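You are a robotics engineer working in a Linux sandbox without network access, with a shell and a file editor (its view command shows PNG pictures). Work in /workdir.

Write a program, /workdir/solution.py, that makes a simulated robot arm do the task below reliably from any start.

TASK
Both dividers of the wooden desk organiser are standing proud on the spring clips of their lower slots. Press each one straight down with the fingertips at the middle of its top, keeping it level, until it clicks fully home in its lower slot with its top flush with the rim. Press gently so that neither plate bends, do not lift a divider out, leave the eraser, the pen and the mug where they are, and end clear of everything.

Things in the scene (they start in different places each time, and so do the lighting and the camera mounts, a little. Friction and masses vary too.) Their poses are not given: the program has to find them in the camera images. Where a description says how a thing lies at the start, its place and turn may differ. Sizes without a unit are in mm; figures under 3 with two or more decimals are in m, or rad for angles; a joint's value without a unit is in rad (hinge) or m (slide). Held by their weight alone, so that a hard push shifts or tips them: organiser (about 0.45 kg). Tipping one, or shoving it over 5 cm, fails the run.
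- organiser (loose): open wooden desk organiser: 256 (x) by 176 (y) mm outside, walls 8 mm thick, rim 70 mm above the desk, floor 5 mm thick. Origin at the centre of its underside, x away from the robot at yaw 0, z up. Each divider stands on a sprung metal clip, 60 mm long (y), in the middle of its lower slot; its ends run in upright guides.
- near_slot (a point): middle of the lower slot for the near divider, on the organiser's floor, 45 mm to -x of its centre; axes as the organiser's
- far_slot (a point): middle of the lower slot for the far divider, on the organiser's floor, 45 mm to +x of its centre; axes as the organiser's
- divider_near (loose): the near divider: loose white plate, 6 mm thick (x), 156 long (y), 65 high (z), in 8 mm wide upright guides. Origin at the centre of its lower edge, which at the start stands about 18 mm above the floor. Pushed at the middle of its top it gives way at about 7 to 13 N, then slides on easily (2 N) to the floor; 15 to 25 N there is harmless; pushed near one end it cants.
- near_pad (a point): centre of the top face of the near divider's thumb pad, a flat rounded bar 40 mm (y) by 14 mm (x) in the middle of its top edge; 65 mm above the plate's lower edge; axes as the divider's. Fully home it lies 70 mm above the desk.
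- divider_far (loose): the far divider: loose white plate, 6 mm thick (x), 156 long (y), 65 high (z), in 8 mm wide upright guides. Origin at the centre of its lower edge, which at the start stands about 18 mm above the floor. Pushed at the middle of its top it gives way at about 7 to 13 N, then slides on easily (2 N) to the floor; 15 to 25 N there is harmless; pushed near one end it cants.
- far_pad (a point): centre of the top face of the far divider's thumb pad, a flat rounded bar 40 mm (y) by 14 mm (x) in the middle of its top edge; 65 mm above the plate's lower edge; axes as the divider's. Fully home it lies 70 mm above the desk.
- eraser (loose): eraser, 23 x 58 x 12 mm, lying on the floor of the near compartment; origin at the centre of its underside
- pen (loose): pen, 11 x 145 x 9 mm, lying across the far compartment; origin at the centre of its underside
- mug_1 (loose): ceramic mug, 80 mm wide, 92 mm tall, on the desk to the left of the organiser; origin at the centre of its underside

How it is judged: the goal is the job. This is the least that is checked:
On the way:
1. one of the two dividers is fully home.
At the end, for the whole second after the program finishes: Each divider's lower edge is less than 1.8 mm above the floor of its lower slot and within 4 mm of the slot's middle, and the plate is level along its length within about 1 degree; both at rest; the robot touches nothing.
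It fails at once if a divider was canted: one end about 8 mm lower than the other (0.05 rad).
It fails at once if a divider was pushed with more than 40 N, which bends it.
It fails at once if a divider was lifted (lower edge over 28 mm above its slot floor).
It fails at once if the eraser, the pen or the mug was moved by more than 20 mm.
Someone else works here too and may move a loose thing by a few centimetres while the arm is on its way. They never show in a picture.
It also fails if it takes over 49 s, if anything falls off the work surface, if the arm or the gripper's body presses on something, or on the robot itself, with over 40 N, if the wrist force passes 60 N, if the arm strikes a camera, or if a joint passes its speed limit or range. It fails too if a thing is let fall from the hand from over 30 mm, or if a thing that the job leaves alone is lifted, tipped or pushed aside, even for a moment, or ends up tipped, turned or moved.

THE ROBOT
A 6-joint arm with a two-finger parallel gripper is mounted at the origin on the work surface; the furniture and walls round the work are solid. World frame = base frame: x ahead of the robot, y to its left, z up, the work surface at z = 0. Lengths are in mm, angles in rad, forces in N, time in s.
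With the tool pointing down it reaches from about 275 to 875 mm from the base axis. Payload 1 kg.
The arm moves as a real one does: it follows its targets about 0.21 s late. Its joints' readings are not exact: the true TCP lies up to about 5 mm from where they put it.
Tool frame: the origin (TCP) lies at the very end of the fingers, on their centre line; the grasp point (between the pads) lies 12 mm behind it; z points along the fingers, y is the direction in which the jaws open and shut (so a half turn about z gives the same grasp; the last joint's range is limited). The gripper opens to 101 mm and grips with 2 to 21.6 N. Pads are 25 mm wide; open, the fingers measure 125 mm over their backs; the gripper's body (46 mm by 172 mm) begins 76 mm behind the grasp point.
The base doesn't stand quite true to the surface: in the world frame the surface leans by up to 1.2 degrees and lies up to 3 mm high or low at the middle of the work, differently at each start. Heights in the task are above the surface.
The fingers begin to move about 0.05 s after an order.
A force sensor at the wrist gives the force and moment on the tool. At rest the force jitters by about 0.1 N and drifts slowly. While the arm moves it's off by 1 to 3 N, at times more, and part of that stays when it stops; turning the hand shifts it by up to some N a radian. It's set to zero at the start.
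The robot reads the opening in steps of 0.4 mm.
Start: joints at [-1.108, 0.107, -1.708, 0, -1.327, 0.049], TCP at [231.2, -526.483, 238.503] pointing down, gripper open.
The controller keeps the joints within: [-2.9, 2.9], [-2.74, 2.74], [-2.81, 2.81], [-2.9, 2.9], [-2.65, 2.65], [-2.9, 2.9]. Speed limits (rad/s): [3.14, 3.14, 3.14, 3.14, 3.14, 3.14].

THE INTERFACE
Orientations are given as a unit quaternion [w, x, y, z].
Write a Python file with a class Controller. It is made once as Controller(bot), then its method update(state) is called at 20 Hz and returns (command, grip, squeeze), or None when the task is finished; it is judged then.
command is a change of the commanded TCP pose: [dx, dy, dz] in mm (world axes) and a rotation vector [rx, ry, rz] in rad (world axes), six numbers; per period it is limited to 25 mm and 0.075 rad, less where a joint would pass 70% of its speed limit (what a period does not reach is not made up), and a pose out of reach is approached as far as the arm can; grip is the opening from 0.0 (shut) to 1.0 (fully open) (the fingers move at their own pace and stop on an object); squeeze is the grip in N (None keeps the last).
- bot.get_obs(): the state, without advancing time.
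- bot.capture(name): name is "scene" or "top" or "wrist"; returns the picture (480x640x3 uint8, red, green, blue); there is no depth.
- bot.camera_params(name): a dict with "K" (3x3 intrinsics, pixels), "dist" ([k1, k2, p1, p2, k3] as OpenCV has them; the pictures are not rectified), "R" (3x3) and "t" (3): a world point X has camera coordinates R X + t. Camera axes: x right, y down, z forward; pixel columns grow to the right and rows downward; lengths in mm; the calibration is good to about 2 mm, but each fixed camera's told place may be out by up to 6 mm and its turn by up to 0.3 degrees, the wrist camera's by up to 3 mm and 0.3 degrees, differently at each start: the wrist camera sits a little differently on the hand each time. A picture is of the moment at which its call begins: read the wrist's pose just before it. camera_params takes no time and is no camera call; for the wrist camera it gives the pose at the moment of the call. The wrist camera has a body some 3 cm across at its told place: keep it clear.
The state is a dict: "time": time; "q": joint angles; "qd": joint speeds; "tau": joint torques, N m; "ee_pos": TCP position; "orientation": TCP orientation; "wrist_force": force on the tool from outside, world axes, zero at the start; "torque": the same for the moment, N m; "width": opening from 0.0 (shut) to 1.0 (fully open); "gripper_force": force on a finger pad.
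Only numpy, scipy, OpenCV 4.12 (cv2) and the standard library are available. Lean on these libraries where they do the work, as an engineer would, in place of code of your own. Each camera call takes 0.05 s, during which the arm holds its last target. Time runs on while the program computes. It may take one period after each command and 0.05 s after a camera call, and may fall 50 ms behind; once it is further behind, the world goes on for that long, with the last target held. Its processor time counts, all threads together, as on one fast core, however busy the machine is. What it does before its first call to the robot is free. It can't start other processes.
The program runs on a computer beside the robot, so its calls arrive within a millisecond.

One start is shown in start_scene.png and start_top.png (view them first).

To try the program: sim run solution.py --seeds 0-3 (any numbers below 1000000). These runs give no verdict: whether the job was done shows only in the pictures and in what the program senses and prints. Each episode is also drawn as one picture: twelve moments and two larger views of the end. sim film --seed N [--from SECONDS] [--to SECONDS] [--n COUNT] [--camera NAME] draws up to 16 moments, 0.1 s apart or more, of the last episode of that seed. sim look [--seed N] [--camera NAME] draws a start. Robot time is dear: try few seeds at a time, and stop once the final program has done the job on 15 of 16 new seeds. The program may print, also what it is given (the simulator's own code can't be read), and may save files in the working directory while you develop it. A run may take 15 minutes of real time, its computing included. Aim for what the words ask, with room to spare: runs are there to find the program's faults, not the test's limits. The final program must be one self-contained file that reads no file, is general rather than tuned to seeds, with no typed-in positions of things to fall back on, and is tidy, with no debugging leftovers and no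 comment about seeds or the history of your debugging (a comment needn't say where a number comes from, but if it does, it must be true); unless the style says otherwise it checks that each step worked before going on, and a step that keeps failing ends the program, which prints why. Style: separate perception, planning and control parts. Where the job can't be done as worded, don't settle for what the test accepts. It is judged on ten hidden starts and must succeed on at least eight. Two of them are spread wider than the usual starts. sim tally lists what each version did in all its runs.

View /workdir/start_scene.png

View /workdir/start_top.png

```bash
cd /workdir; ls -la; sim --help; sim run --help; sim look --help; sim film --help; python3 -V; nproc
```

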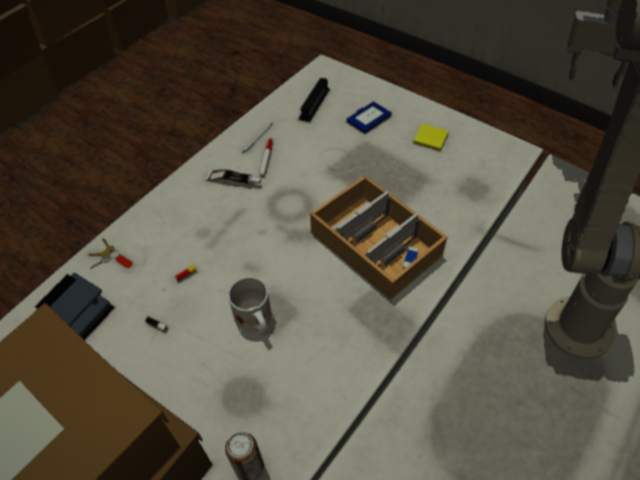

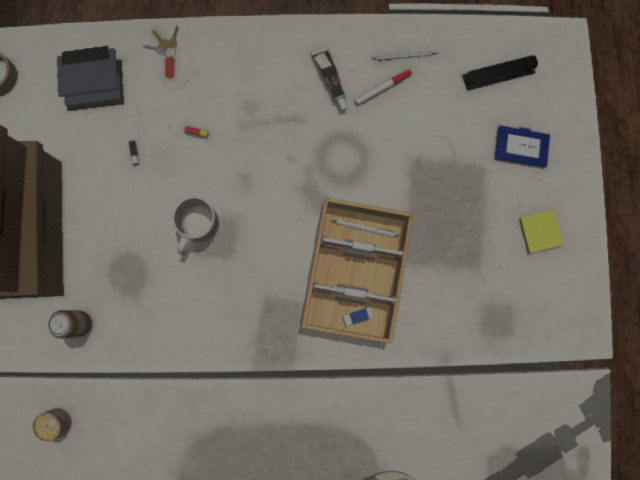

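```text
total 720
drwxr-xr-x  3 agent agent   4096 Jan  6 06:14 .
drwxr-xr-x 23 root  root    4096 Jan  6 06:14 ..
drwxr-xr-x  2 agent agent   4096 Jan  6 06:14 pics
-rw-r--r--  1 agent agent 343387 Jan  1  1970 start_scene.png
-rw-r--r--  1 agent agent 380271 Jan  1  1970 start_top.png
usage: sim [-h] {run,look,film,tally} ...

positional arguments:
  {run,look,film,tally}

options:
  -h, --help            show this help message and exit
usage: sim run [-h] [--seeds SEEDS] [--film] program

positional arguments:
  program

options:
  -h, --help     show this help message and exit
  --seeds SEEDS
  --film
usage: sim look [-h] [--seed SEED] [--camera CAMERA]

options:
  -h, --help       show this help message and exit
  --seed SEED
  --camera CAMERA
usage: sim film [-h] [--seed SEED] [--from START] [--to STOP] [--n N]
                [--camera CAMERA]

options:
  -h, --help       show this help message and exit
  --seed SEED
  --from START
  --to STOP
  --n N
  --camera CAMERA
Python 3.13.15
4
```

```bash
cd /workdir; for s in 1 2 3 4 5 6 7 8; do sim look --seed $s --camera top; done; sim look --seed 1 --camera wrist; ls pics
```

```text
picture: /workdir/pics/look_1.png
picture: /workdir/pics/look_2.png
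picture: /workdir/pics/look_3.png
picture: /workdir/pics/look_4.png
picture: /workdir/pics/look_5.png
picture: /workdir/pics/look_6.png
picture: /workdir/pics/look_7.png
picture: /workdir/pics/look_8.png
picture: /workdir/pics/look_9.png
look_1.png
look_2.png
look_3.png
look_4.png
look_5.png
look_6.png
look_7.png
look_8.png
look_9.png
```

```bash
cd /workdir; python3 -c "
import cv2,numpy as np
im=[cv2.imread(f'pics/look_{i}.png') for i in range(1,10)]
print([i.shape for i in im])
cv2.imwrite('m.png',np.vstack([np.hstack(im[i*3:i*3+3]) for i in range(3)]))"
```

View /workdir/m.png

```text
[(480, 640, 3), (480, 640, 3), (480, 640, 3), (480, 640, 3), (480, 640, 3), (480, 640, 3), (480, 640, 3), (480, 640, 3), (480, 640, 3)]
```

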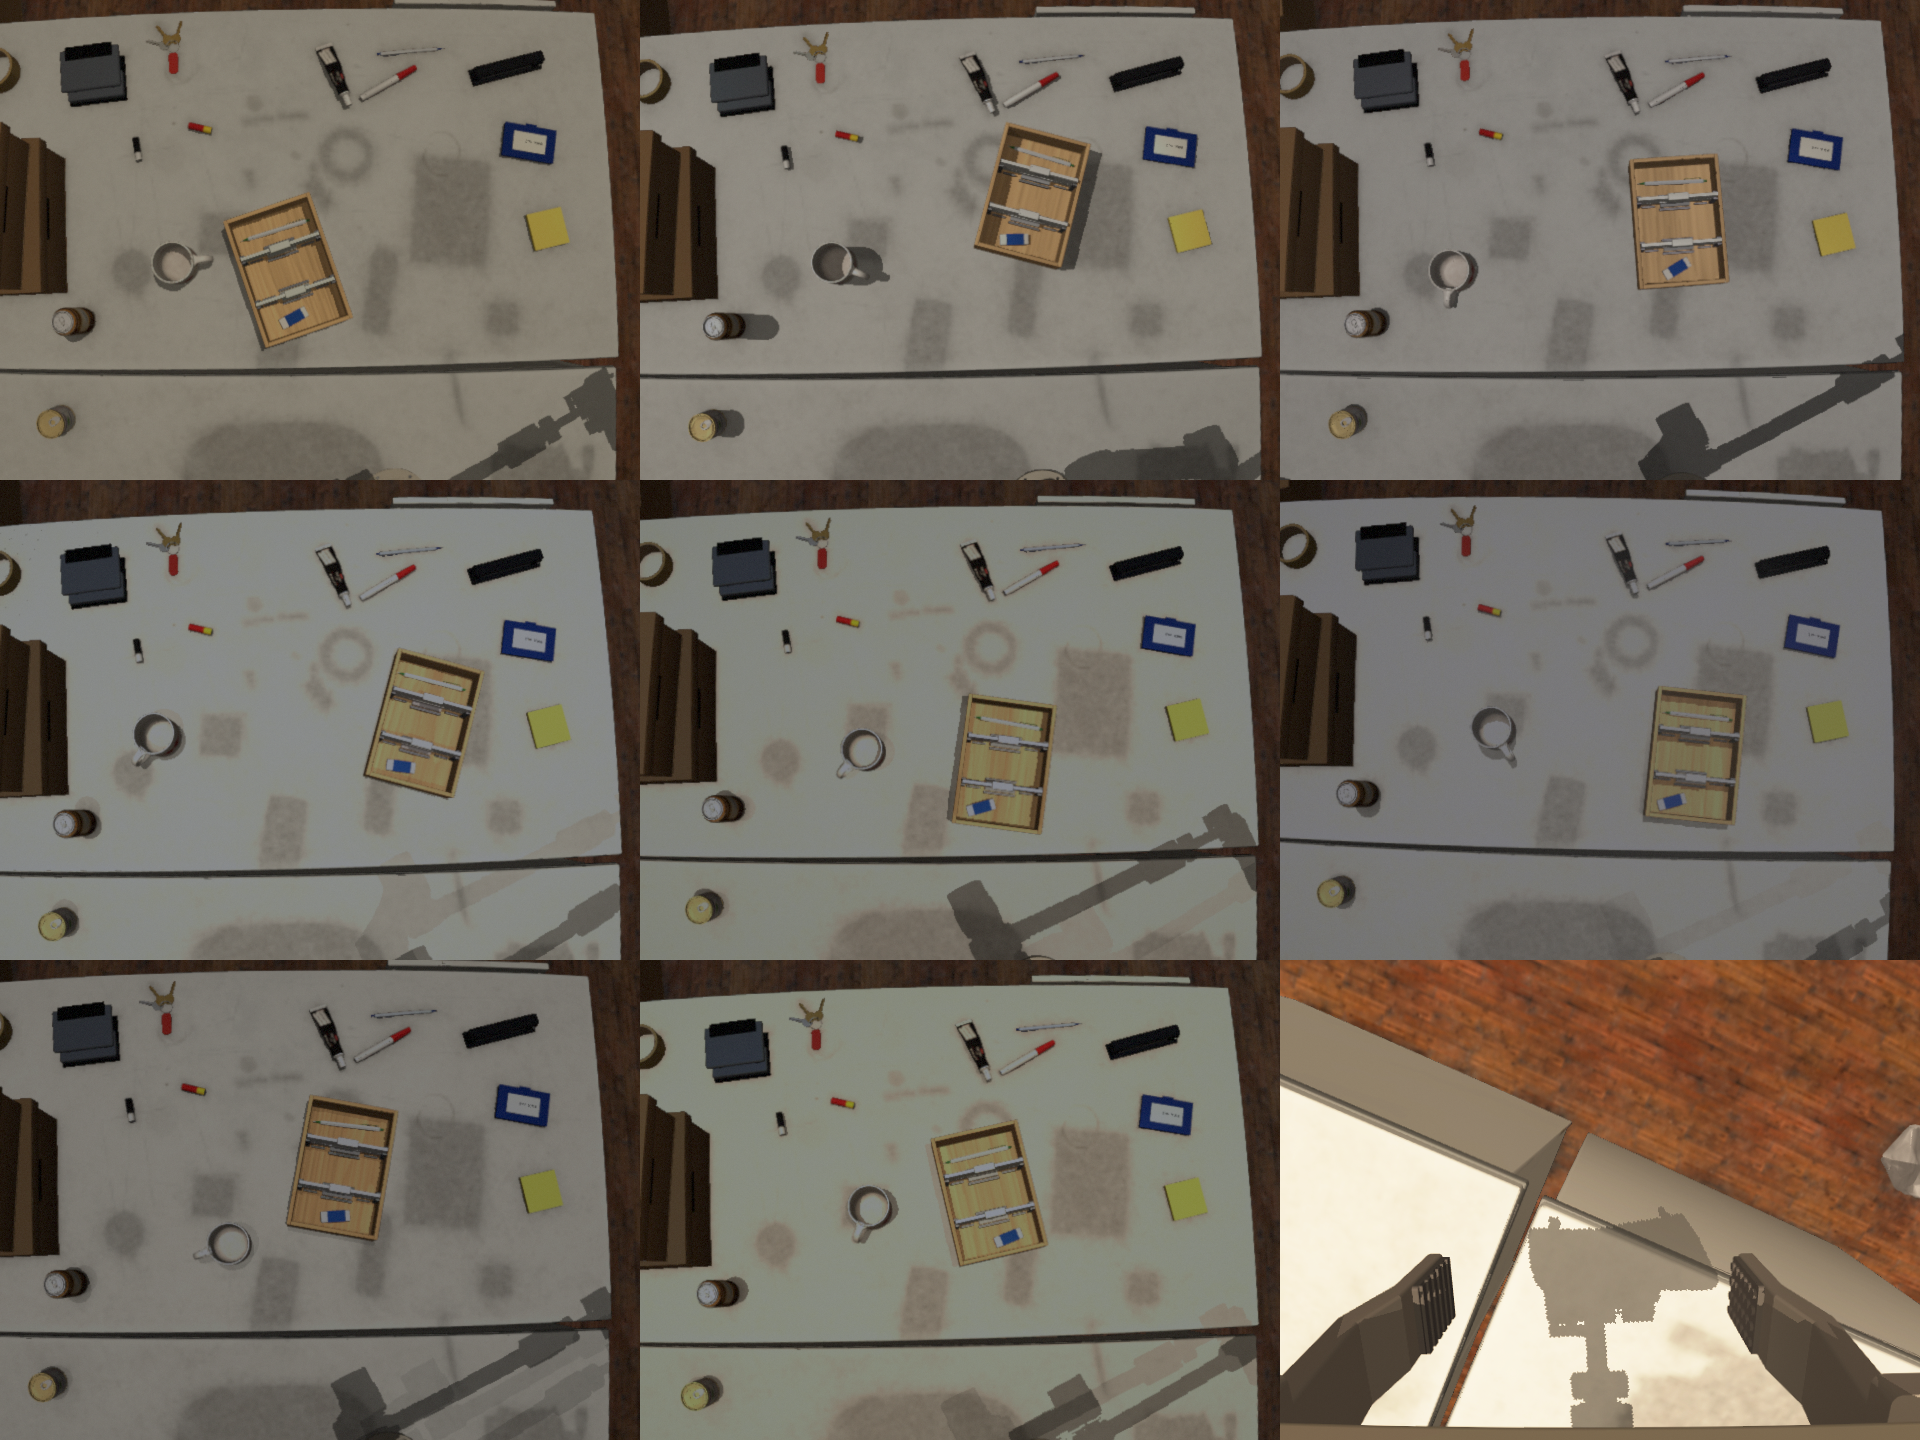

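```bash
cd /workdir; mkdir -p data; cat > explore.py <<'E'
import numpy as np, cv2, pickle, time
from scipy.spatial.transform import Rotation as Rot
def rot(q): return Rot.from_quat([q[1],q[2],q[3],q[0]])
class Controller:
    def __init__(s,bot):
        s.bot=bot; s.log=[]; s.tr=[]; s.g=s.run(); s.st=bot.get_obs()
        s.p=np.array(s.st['ee_pos'],float); s.r=rot(s.st['orientation']); s.grip=0.
    def snap(s,n):
        o=s.bot.get_obs(); c=s.bot.camera_params(n); im=s.bot.capture(n)
        s.log.append(dict(n=n,o=o,c=c,im=im)); return im,c
    def move(s,p,r,T):
        p0,r0=s.p.copy(),s.r; rv=(r*r0.inv()).as_rotvec(); N=int(T*20)
        for i in range(1,N+1):
            u=i/N; u=u*u*(3-2*u)
            pn=p0+(p-p0)*u; rn=Rot.from_rotvec(rv*u)*r0
            c=np.r_[pn-s.p,(rn*s.r.inv()).as_rotvec()]; s.p,s.r=pn,rn
            yield c
        for i in range(14): yield np.zeros(6)
        print('err',np.round(s.st['ee_pos']-s.p,2),np.round((rot(s.st['orientation'])*s.r.inv()).as_rotvec(),4),np.round(s.st['q'],2),np.round(s.st['wrist_force'],2))
    def run(s):
        im,c=s.snap('top'); s.snap('scene'); s.snap('wrist')
        print(s.st, s.r.as_matrix())
        for l in s.log: print(l['n'],l['c'],-np.array(l['c']['R']).T@l['c']['t'])
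        hsv=cv2.cvtColor(im,cv2.COLOR_RGB2HSV)
        m=cv2.inRange(hsv,(8,80,70),(32,255,255)); m=cv2.morphologyEx(m,cv2.MORPH_CLOSE,np.ones((9,9)))
        m[:,:80]=0;m[:,590:]=0;m[:60]=0
        cs=max(cv2.findContours(m,0,1)[0],key=cv2.contourArea)
        R,t=np.array(c['R']),np.array(c['t']);C=-R.T@t
        d=np.c_[cv2.undistortPoints(cs.astype(float),np.array(c['K']),np.array(c['dist']))[:,0],np.ones(len(cs))]@R
        P=C+d*((70-C[2])/d[:,2])[:,None]
        (x,y),(w,h),a=cv2.minAreaRect(P[:,:2].astype('f4'))
        a=np.radians(a if w>h else a+90); a=(a+np.pi/2)%np.pi-np.pi/2
        print(x,y,w,h,a)
        ex=np.array([np.cos(a),np.sin(a),0]); 
        r=Rot.from_euler('z',a)*Rot.from_matrix(np.diag([1,-1,-1.]))
        r2=r*Rot.from_euler('z',np.pi)
        if (r2*s.r.inv()).magnitude()<(r*s.r.inv()).magnitude(): r=r2
        yield from s.move(np.array([x,y,260]),r,3)
        s.snap('wrist')
        for dx,z in [(-45,200),(-45,150),(-45,110),(45,110),(45,150)]:
            yield from s.move(np.array([x,y,z])+dx*ex,r,1)
            s.snap('wrist')
        pickle.dump((s.log,s.tr),open(f'data/e_{x:.0f}_{y:.0f}.pkl','wb'))
    def update(s,st):
        s.st=st; s.tr.append((st,s.p.copy()))
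        c=next(s.g,None)
        return None if c is None else (c,s.grip,15)
E
sim run explore.py --seeds 1-2; ls data
```

```text
seed 1: ran (13.95 s)
  peaks (forces smoothed over 0.04 s; joint_speed as a share of its limit): {'wrist_N': 0.57, 'joint_speed': 0.31}
  printed:
    {'time': 0.0, 'q': array([-1.1082134 ,  0.1065007 , -1.72192923,  0.00247652, -1.3273087 ,
            0.04900921]), 'qd': array([ 0.00133824,  0.00421159, -0.00736453,  0.00262705,  0.0050829 ,
            0.0030165 ]), 'tau': array([ 2.56216359e-01, -1.69363201e+01,  1.36378448e+01, -5.71099189e-01,
           -5.08159683e-02,  1.68562775e-02]), 'ee_pos': array([ 228.9161921 , -520.55060234,  231.01736864]), 'orientation': array([-0.00460843,  0.8370334 , -0.54710477, -0.00549797]), 'wrist_force': array([0., 0., 0.]), 'torque': array([0.00609827, 0.00406528, 0.0022979 ]), 'gripper_force': 0.0, 'width': 0.999602938256899} [[ 0.40129229 -0.9159406  -0.00416138]
     [-0.91583925 -0.40131027  0.01373075]
     [-0.01424656 -0.00169889 -0.99989707]]
    top {'K': array([[691.12227113,   0.        , 312.38921724],
           [  0.        , 691.12227113, 242.26301361],
           [  0.        ,   0.        ,   1.        ]]), 'dist': array([-0.18098091,  0.        ,  0.        ,  0.        ,  0.        ]), 'R': array([[-0.01915223, -0.99979625,  0.00637647],
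           [-0.9972894 ,  0.01865027, -0.07117592],
           [ 0.07104249, -0.00772237, -0.9974434 ]]), 't': array([ 170.66496815,  522.0815387 , 1352.06761096])} [ 427.88074657  171.33439757 1384.68230289]
    scene {'K': array([[576.16416319,   0.        , 327.69355457],
           [  0.        , 576.16416319, 235.30236568],
           [  0.        ,   0.        ,   1.        ]]), 'dist': array([-0.15063701,  0.        ,  0.        ,  0.        ,  0.        ]), 'R': array([[-0.79965472, -0.60037692,  0.00999412],
           [-0.47806716,  0.62650042, -0.61558835],
           [ 0.36332372, -0.49703599, -0.78800451]]), 't': array([ 559.33117869,  202.425052  , 1188.62777178])} [ 112.1879202   799.78093034 1055.664522  ]
    wrist {'K': array([[436.18826504,   0.        , 322.54084364],
           [  0.        , 436.18826504, 246.78874277],
           [  0.        ,   0.        ,   1.        ]]), 'dist': array([-0.04067297,  0.        ,  0.        ,  0.        ,  0.        ]), 'R': array([[-0.91600816, -0.40115765, -0.00125746],
           [-0.38710314,  0.88308475,  0.26516502],
           [-0.10526253,  0.24338009, -0.96420222]]), 't': array([ -1.99356037, 512.5167201 , 531.97174723])} [ 252.56740932 -582.86676234  377.02432762]
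    471.22698974609375 210.26724243164062 256.45135498046875 176.49314880371094 0.3135773646607971
    err [ 2.27 -6.13  7.5 ] [ 0.0027 -0.014   0.0005] [ 0.46 -0.06 -1.83 -0.   -1.36  0.15] [ 0.21  1.01 -0.45]
    err [ 2.39 -5.89  7.58] [ 0.0029 -0.0142  0.0008] [ 0.48 -0.14 -2.01 -0.   -1.26  0.17] [0.17 0.98 0.15]
    err [ 2.33 -5.91  7.57] [ 0.0028 -0.0142  0.0009] [ 0.48 -0.09 -2.06 -0.   -1.16  0.17] [0.13 0.65 0.04]
    err [ 2.32 -5.89  7.56] [ 0.0029 -0.0142  0.0009] [ 0.48 -0.04 -2.1  -0.   -1.07  0.17] [-0.06  0.76  0.04]
    err [ 2.19 -5.95  7.55] [ 0.0028 -0.0141  0.0009] [ 0.45  0.17 -1.88 -0.   -1.08  0.14] [ 0.16  0.85 -0.09]
    err [ 2.24 -5.96  7.4 ] [ 0.0027 -0.0139  0.0008] [ 0.45  0.13 -1.84 -0.   -1.16  0.14] [0.16 0.62 0.  ]
seed 2: ran (14.02 s, 0.07 s of it while the program computed)
  peaks (forces smoothed over 0.04 s; joint_speed as a share of its limit): {'wrist_N': 0.55, 'joint_speed': 0.21}
  printed:
    {'time': 0.0, 'q': array([-1.10794362,  0.10650212, -1.72193975,  0.00270371, -1.32682793,
            0.04901997]), 'qd': array([-0.00021341,  0.00234054, -0.00348586,  0.00293307,  0.00244821,
           -0.00197605]), 'tau': array([-2.71850154e-01, -1.68718413e+01,  1.36522916e+01, -6.52269830e-01,
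           -6.16912853e-02, -1.35174112e-02]), 'ee_pos': array([ 229.17787975, -520.58279611,  231.00021181]), 'orientation': array([-0.00458417,  0.83708991, -0.54702102, -0.00524076]), 'wrist_force': array([0., 0., 0.]), 'torque': array([-9.36153923e-05,  8.85945672e-04,  6.68085830e-04]), 'gripper_force': 0.0, 'width': 0.999602938256899} [[ 0.40148107 -0.91585961 -0.0037587 ]
     [-0.91576351 -0.40149397  0.01340834]
     [-0.01378925 -0.00194111 -0.99990304]]
    top {'K': array([[691.12227113,   0.        , 312.38921724],
           [  0.        , 691.12227113, 242.26301361],
           [  0.        ,   0.        ,   1.        ]]), 'dist': array([-0.18098091,  0.        ,  0.        ,  0.        ,  0.        ]), 'R': array([[-0.02925975, -0.99937245, -0.01996421],
           [-0.9932556 ,  0.03131082, -0.11163755],
           [ 0.11219259,  0.01656308, -0.99354843]]), 't': array([ 182.08380567,  536.64580474, 1355.54171393])} [ 386.27244361  142.71477822 1410.34132806]
    scene {'K': array([[576.16416319,   0.        , 327.69355457],
           [  0.        , 576.16416319, 235.30236568],
           [  0.        ,   0.        ,   1.        ]]), 'dist': array([-0.15063701,  0.        ,  0.        ,  0.        ,  0.        ]), 'R': array([[-0.80668585, -0.59088553, -0.01059364],
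           [-0.46135087,  0.6408436 , -0.61357547],
           [ 0.36934173, -0.49007526, -0.78956502]]), 't': array([ 520.0491638 ,  193.20766366, 1187.13525273])} [  70.19423125  765.25925552 1061.37716392]
    wrist {'K': array([[436.18826504,   0.        , 322.54084364],
           [  0.        , 436.18826504, 246.78874277],
           [  0.        ,   0.        ,   1.        ]]), 'dist': array([-0.04067297,  0.        ,  0.        ,  0.        ,  0.        ]), 'R': array([[-0.91589205, -0.4014215 , -0.0015876 ],
           [-0.3874837 ,  0.8830442 ,  0.26474387],
           [-0.10487196,  0.24309198, -0.96431746]]), 't': array([ -1.77860756, 512.80861686, 531.76120402])} [ 252.8428064  -582.81353169  377.02085035]
    626.8765869140625 3.8924636840820312 176.23037719726562 261.5648193359375 -0.285122553677736
    err [ 1.95 -6.11  7.55] [-0.0059 -0.0126  0.0004] [ 0.04  0.21 -1.54 -0.01 -1.38  0.33] [ 0.09 -0.06  0.21]
    err [ 2.13 -5.94  7.59] [-0.0057 -0.0129  0.0006] [ 0.07  0.14 -1.73 -0.01 -1.26  0.36] [-0.03  0.27  0.05]
    err [ 2.08 -5.9   7.62] [-0.0058 -0.0129  0.0007] [ 0.07  0.19 -1.78 -0.01 -1.17  0.36] [-0.08  0.24  0.01]
    err [ 2.08 -5.9   7.6 ] [-0.0058 -0.0129  0.0007] [ 0.07  0.23 -1.81 -0.01 -1.09  0.36] [ 0.2  -0.05 -0.17]
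    err [ 1.93 -5.83  7.58] [-0.0057 -0.0127  0.0007] [ 0.02  0.42 -1.56 -0.01 -1.14  0.31] [-0.03 -0.02 -0.31]
    err [ 1.97 -5.89  7.4 ] [-0.0057 -0.0125  0.0006] [ 0.02  0.38 -1.53 -0.01 -1.21  0.31] [ 0.18 -0.07 -0.44]
seed 1 drawn, picture: /workdir/pics/film_2_1.png
seed 2 drawn, picture: /workdir/pics/film_2_2.png
2 run
e_471_210.pkl
e_627_4.pkl
```

```bash
cd /workdir; cat > show.py <<'E'
import pickle,sys,cv2,numpy as np
log,tr=pickle.load(open(sys.argv[1],'rb'))
im=[l['im'][...,::-1] for l in log if l['n']=='wrist'][1:]
while len(im)%3: im.append(im[0]*0)
cv2.imwrite(sys.argv[2],np.vstack([np.hstack(im[i:i+3]) for i in range(0,len(im),3)]))
E
python3 show.py data/e_471_210.pkl m.png; python3 show.py data/e_627_4.pkl m2.png
python3 -c "
import pickle,numpy as np
np.set_printoptions(precision=2,suppress=True,linewidth=200)
log,tr=pickle.load(open('data/e_471_210.pkl','rb'))
for st,p in tr[:120:2]: print(round(st['time'],2),st['ee_pos'],p,st['wrist_force'],round(st['width'],3))
from scipy.spatial.transform import Rotation as Rot
for l in log[2:]:
    q=l['o']['orientation'];R=Rot.from_quat([*q[1:],q[0]]).as_matrix();c=l['c']
    print(R.T@(-c['R'].T@c['t']-l['o']['ee_pos']), (c['R']@R).ravel())
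"
```

View /workdir/m.png

View /workdir/m2.png

```text
0.0 [ 228.92 -520.55  231.02] [ 228.92 -520.55  231.02] [0. 0. 0.] 1.0
0.25 [ 228.95 -520.42  230.9 ] [ 229.71 -518.17  231.11] [ 0.14  0.2  -0.44] 0.969
0.35 [ 228.94 -520.14  231.21] [ 232.   -511.24  231.39] [-0.37  0.22 -0.37] 0.845
0.45 [ 231.18 -518.92  234.7 ] [ 235.7  -500.09  231.83] [-0.53 -0.03 -0.01] 0.705
0.55 [ 234.48 -513.05  237.53] [ 240.69 -485.04  232.43] [0.25 0.67 0.55] 0.566
0.65 [ 238.66 -502.07  238.64] [ 246.87 -466.42  233.16] [ 0.    0.03 -1.24] 0.422
0.75 [ 244.12 -487.36  240.04] [ 254.12 -444.55  234.03] [ 0.23  0.4  -2.03] 0.279
0.85 [ 250.7  -469.12  241.39] [ 262.34 -419.75  235.01] [-0.72 -0.74 -0.69] 0.14
0.95 [ 258.07 -447.35  242.61] [ 271.42 -392.36  236.1 ] [ 0.13  0.13 -0.23] 0.023
1.05 [ 266.43 -422.75  244.  ] [ 281.26 -362.69  237.28] [-1.33 -0.33  1.17] 0.004
1.15 [ 275.69 -395.52  245.46] [ 291.74 -331.08  238.53] [-1.61 -0.9  -1.97] 0.004
1.25 [ 285.72 -365.99  246.92] [ 302.76 -297.84  239.85] [ 0.04  0.28 -0.06] 0.004
1.35 [ 296.36 -334.56  248.43] [ 314.21 -263.3   241.22] [-0.16  0.15  0.56] 0.004
1.45 [ 307.51 -301.52  249.89] [ 325.98 -227.79  242.63] [ 1.95  1.38 -0.85] 0.004
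1.55 [ 319.06 -267.24  251.33] [ 337.97 -191.63  244.06] [-0.23  1.2   0.06] 0.004
1.65 [ 330.88 -232.02  252.76] [ 350.07 -155.14  245.51] [-1.02  2.41 -0.79] 0.004
1.75 [ 342.85 -196.2   254.14] [ 362.17 -118.65  246.96] [-0.57  0.97 -1.09] 0.004
1.85 [ 354.86 -160.05  255.51] [374.16 -82.49 248.39] [0.95 1.13 3.12] 0.004
1.95 [ 366.79 -123.92  256.89] [385.93 -46.98 249.8 ] [ 1.92  1.57 -1.03] 0.004
2.05 [377.67 -88.06 257.51] [397.39 -12.44 251.17] [-0.45  0.82  0.09] 0.004
2.15 [388.85 -53.09 258.77] [408.41  20.8  252.49] [ 0.62  2.62 -0.77] 0.004
2.25 [399.99 -19.   260.28] [418.89  52.41 253.74] [ 2.33  1.32 -1.1 ] 0.004
2.35 [410.53  13.84 261.5 ] [428.72  82.08 254.92] [0.26 1.35 0.72] 0.004
2.45 [420.63  45.12 262.75] [437.81 109.47 256.  ] [ 0.   -0.79  0.26] 0.004
2.55 [430.07  74.54 263.81] [446.03 134.26 256.99] [ 0.11  1.34 -1.18] 0.004
2.65 [438.75 101.73 264.76] [453.28 156.13 257.85] [0.79 1.18 0.92] 0.004
2.75 [446.61 126.36 265.55] [459.45 174.75 258.59] [0.03 0.42 1.59] 0.004
2.85 [453.51 148.11 266.18] [464.44 189.8  259.19] [ 0.73  0.64 -0.09] 0.004
2.95 [459.36 166.61 266.68] [468.14 200.96 259.63] [-1.32  0.41  0.15] 0.004
3.05 [464.76 181.46 267.1 ] [470.44 207.89 259.91] [ 0.15 -0.14 -0.9 ] 0.004
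3.15 [468.75 192.33 267.15] [471.23 210.27 260.  ] [0.52 1.23 0.3 ] 0.004
3.25 [471.27 198.9  267.12] [471.23 210.27 260.  ] [ 0.62  1.51 -0.86] 0.004
3.35 [472.48 201.88 267.24] [471.23 210.27 260.  ] [-0.43  0.44 -0.36] 0.004
3.45 [473.06 203.1  267.4 ] [471.23 210.27 260.  ] [-0.07  0.89  0.13] 0.004
3.55 [473.32 203.6  267.48] [471.23 210.27 260.  ] [ 0.19  0.97 -0.34] 0.004
3.65 [473.43 203.86 267.51] [471.23 210.27 260.  ] [ 0.2   0.83 -0.45] 0.004
3.75 [473.49 204.03 267.53] [471.23 210.27 260.  ] [ 0.4   0.89 -0.35] 0.004
3.85 [473.5  204.14 267.5 ] [471.23 210.27 260.  ] [ 0.21  1.01 -0.45] 0.004
4.0 [473.53 204.25 267.49] [470.03 209.88 258.32] [ 0.1   0.97 -0.38] 0.004
4.1 [473.85 204.51 267.39] [466.78 208.82 253.76] [ 0.2   1.11 -0.32] 0.004
4.2 [472.15 203.98 265.11] [461.98 207.27 247.04] [0.19 0.49 0.13] 0.004
4.3 [468.46 202.75 259.93] [456.16 205.38 238.88] [ 0.91  0.99 -0.07] 0.004
4.4 [463.54 201.15 253.27] [449.82 203.33 230.  ] [0.05 1.13 0.9 ] 0.004
4.5 [457.79 199.28 245.46] [443.49 201.27 221.12] [0.4  1.14 0.61] 0.004
4.6 [451.62 197.27 236.95] [437.67 199.38 212.96] [0.88 0.36 0.73] 0.004
4.7 [445.56 195.33 228.57] [432.87 197.83 206.24] [ 0.86 -0.09 -0.81] 0.004
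4.8 [440.06 193.55 220.91] [429.62 196.78 201.68] [0.19 0.71 0.27] 0.004
4.9 [435.62 192.11 214.71] [428.42 196.39 200.  ] [-0.03  0.76 -0.15] 0.004
5.0 [432.75 191.18 210.67] [428.42 196.39 200.  ] [-0.3   0.23  0.09] 0.004
5.1 [431.7  190.8  208.97] [428.42 196.39 200.  ] [ 0.19  0.97 -0.17] 0.004
5.2 [431.36 190.7  208.38] [428.42 196.39 200.  ] [0.2  0.95 0.2 ] 0.004
5.3 [431.12 190.61 208.  ] [428.42 196.39 200.  ] [0.23 0.84 0.18] 0.004
5.4 [430.97 190.55 207.77] [428.42 196.39 200.  ] [0.21 0.84 0.12] 0.004
5.5 [430.88 190.51 207.65] [428.42 196.39 200.  ] [0.23 0.8  0.22] 0.004
5.6 [430.81 190.49 207.58] [428.42 196.39 200.  ] [0.17 0.98 0.15] 0.004
5.75 [430.77 190.48 207.52] [428.42 196.39 198.6 ] [0.2  1.05 0.15] 0.004
5.85 [430.89 190.53 207.22] [428.42 196.39 194.8 ] [0.14 0.85 0.24] 0.004
5.95 [431.1  190.64 205.68] [428.42 196.39 189.2 ] [-0.37  0.99  0.11] 0.004
6.05 [430.96 190.59 201.54] [428.42 196.39 182.4 ] [0.47 0.18 0.74] 0.004
6.15 [430.79 190.48 195.71] [428.42 196.39 175.  ] [ 0.3   1.03 -0.12] 0.004
[  64.63    3.14 -147.51] [-0.    1.   -0.   -0.97 -0.   -0.25 -0.25  0.    0.97]
[  64.64    3.13 -147.52] [-0.    1.   -0.   -0.97 -0.   -0.25 -0.25  0.    0.97]
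[  64.64    3.14 -147.51] [-0.    1.   -0.   -0.97 -0.   -0.25 -0.25  0.    0.97]
[  64.64    3.13 -147.53] [-0.    1.   -0.   -0.97 -0.   -0.25 -0.25  0.    0.97]
[  64.64    3.13 -147.51] [-0.    1.   -0.   -0.97 -0.   -0.25 -0.25  0.    0.97]
[  64.63    3.13 -147.5 ] [-0.    1.   -0.   -0.97 -0.   -0.25 -0.25  0.    0.97]
[  64.64    3.13 -147.5 ] [-0.    1.   -0.   -0.97 -0.   -0.25 -0.25  0.    0.97]
```

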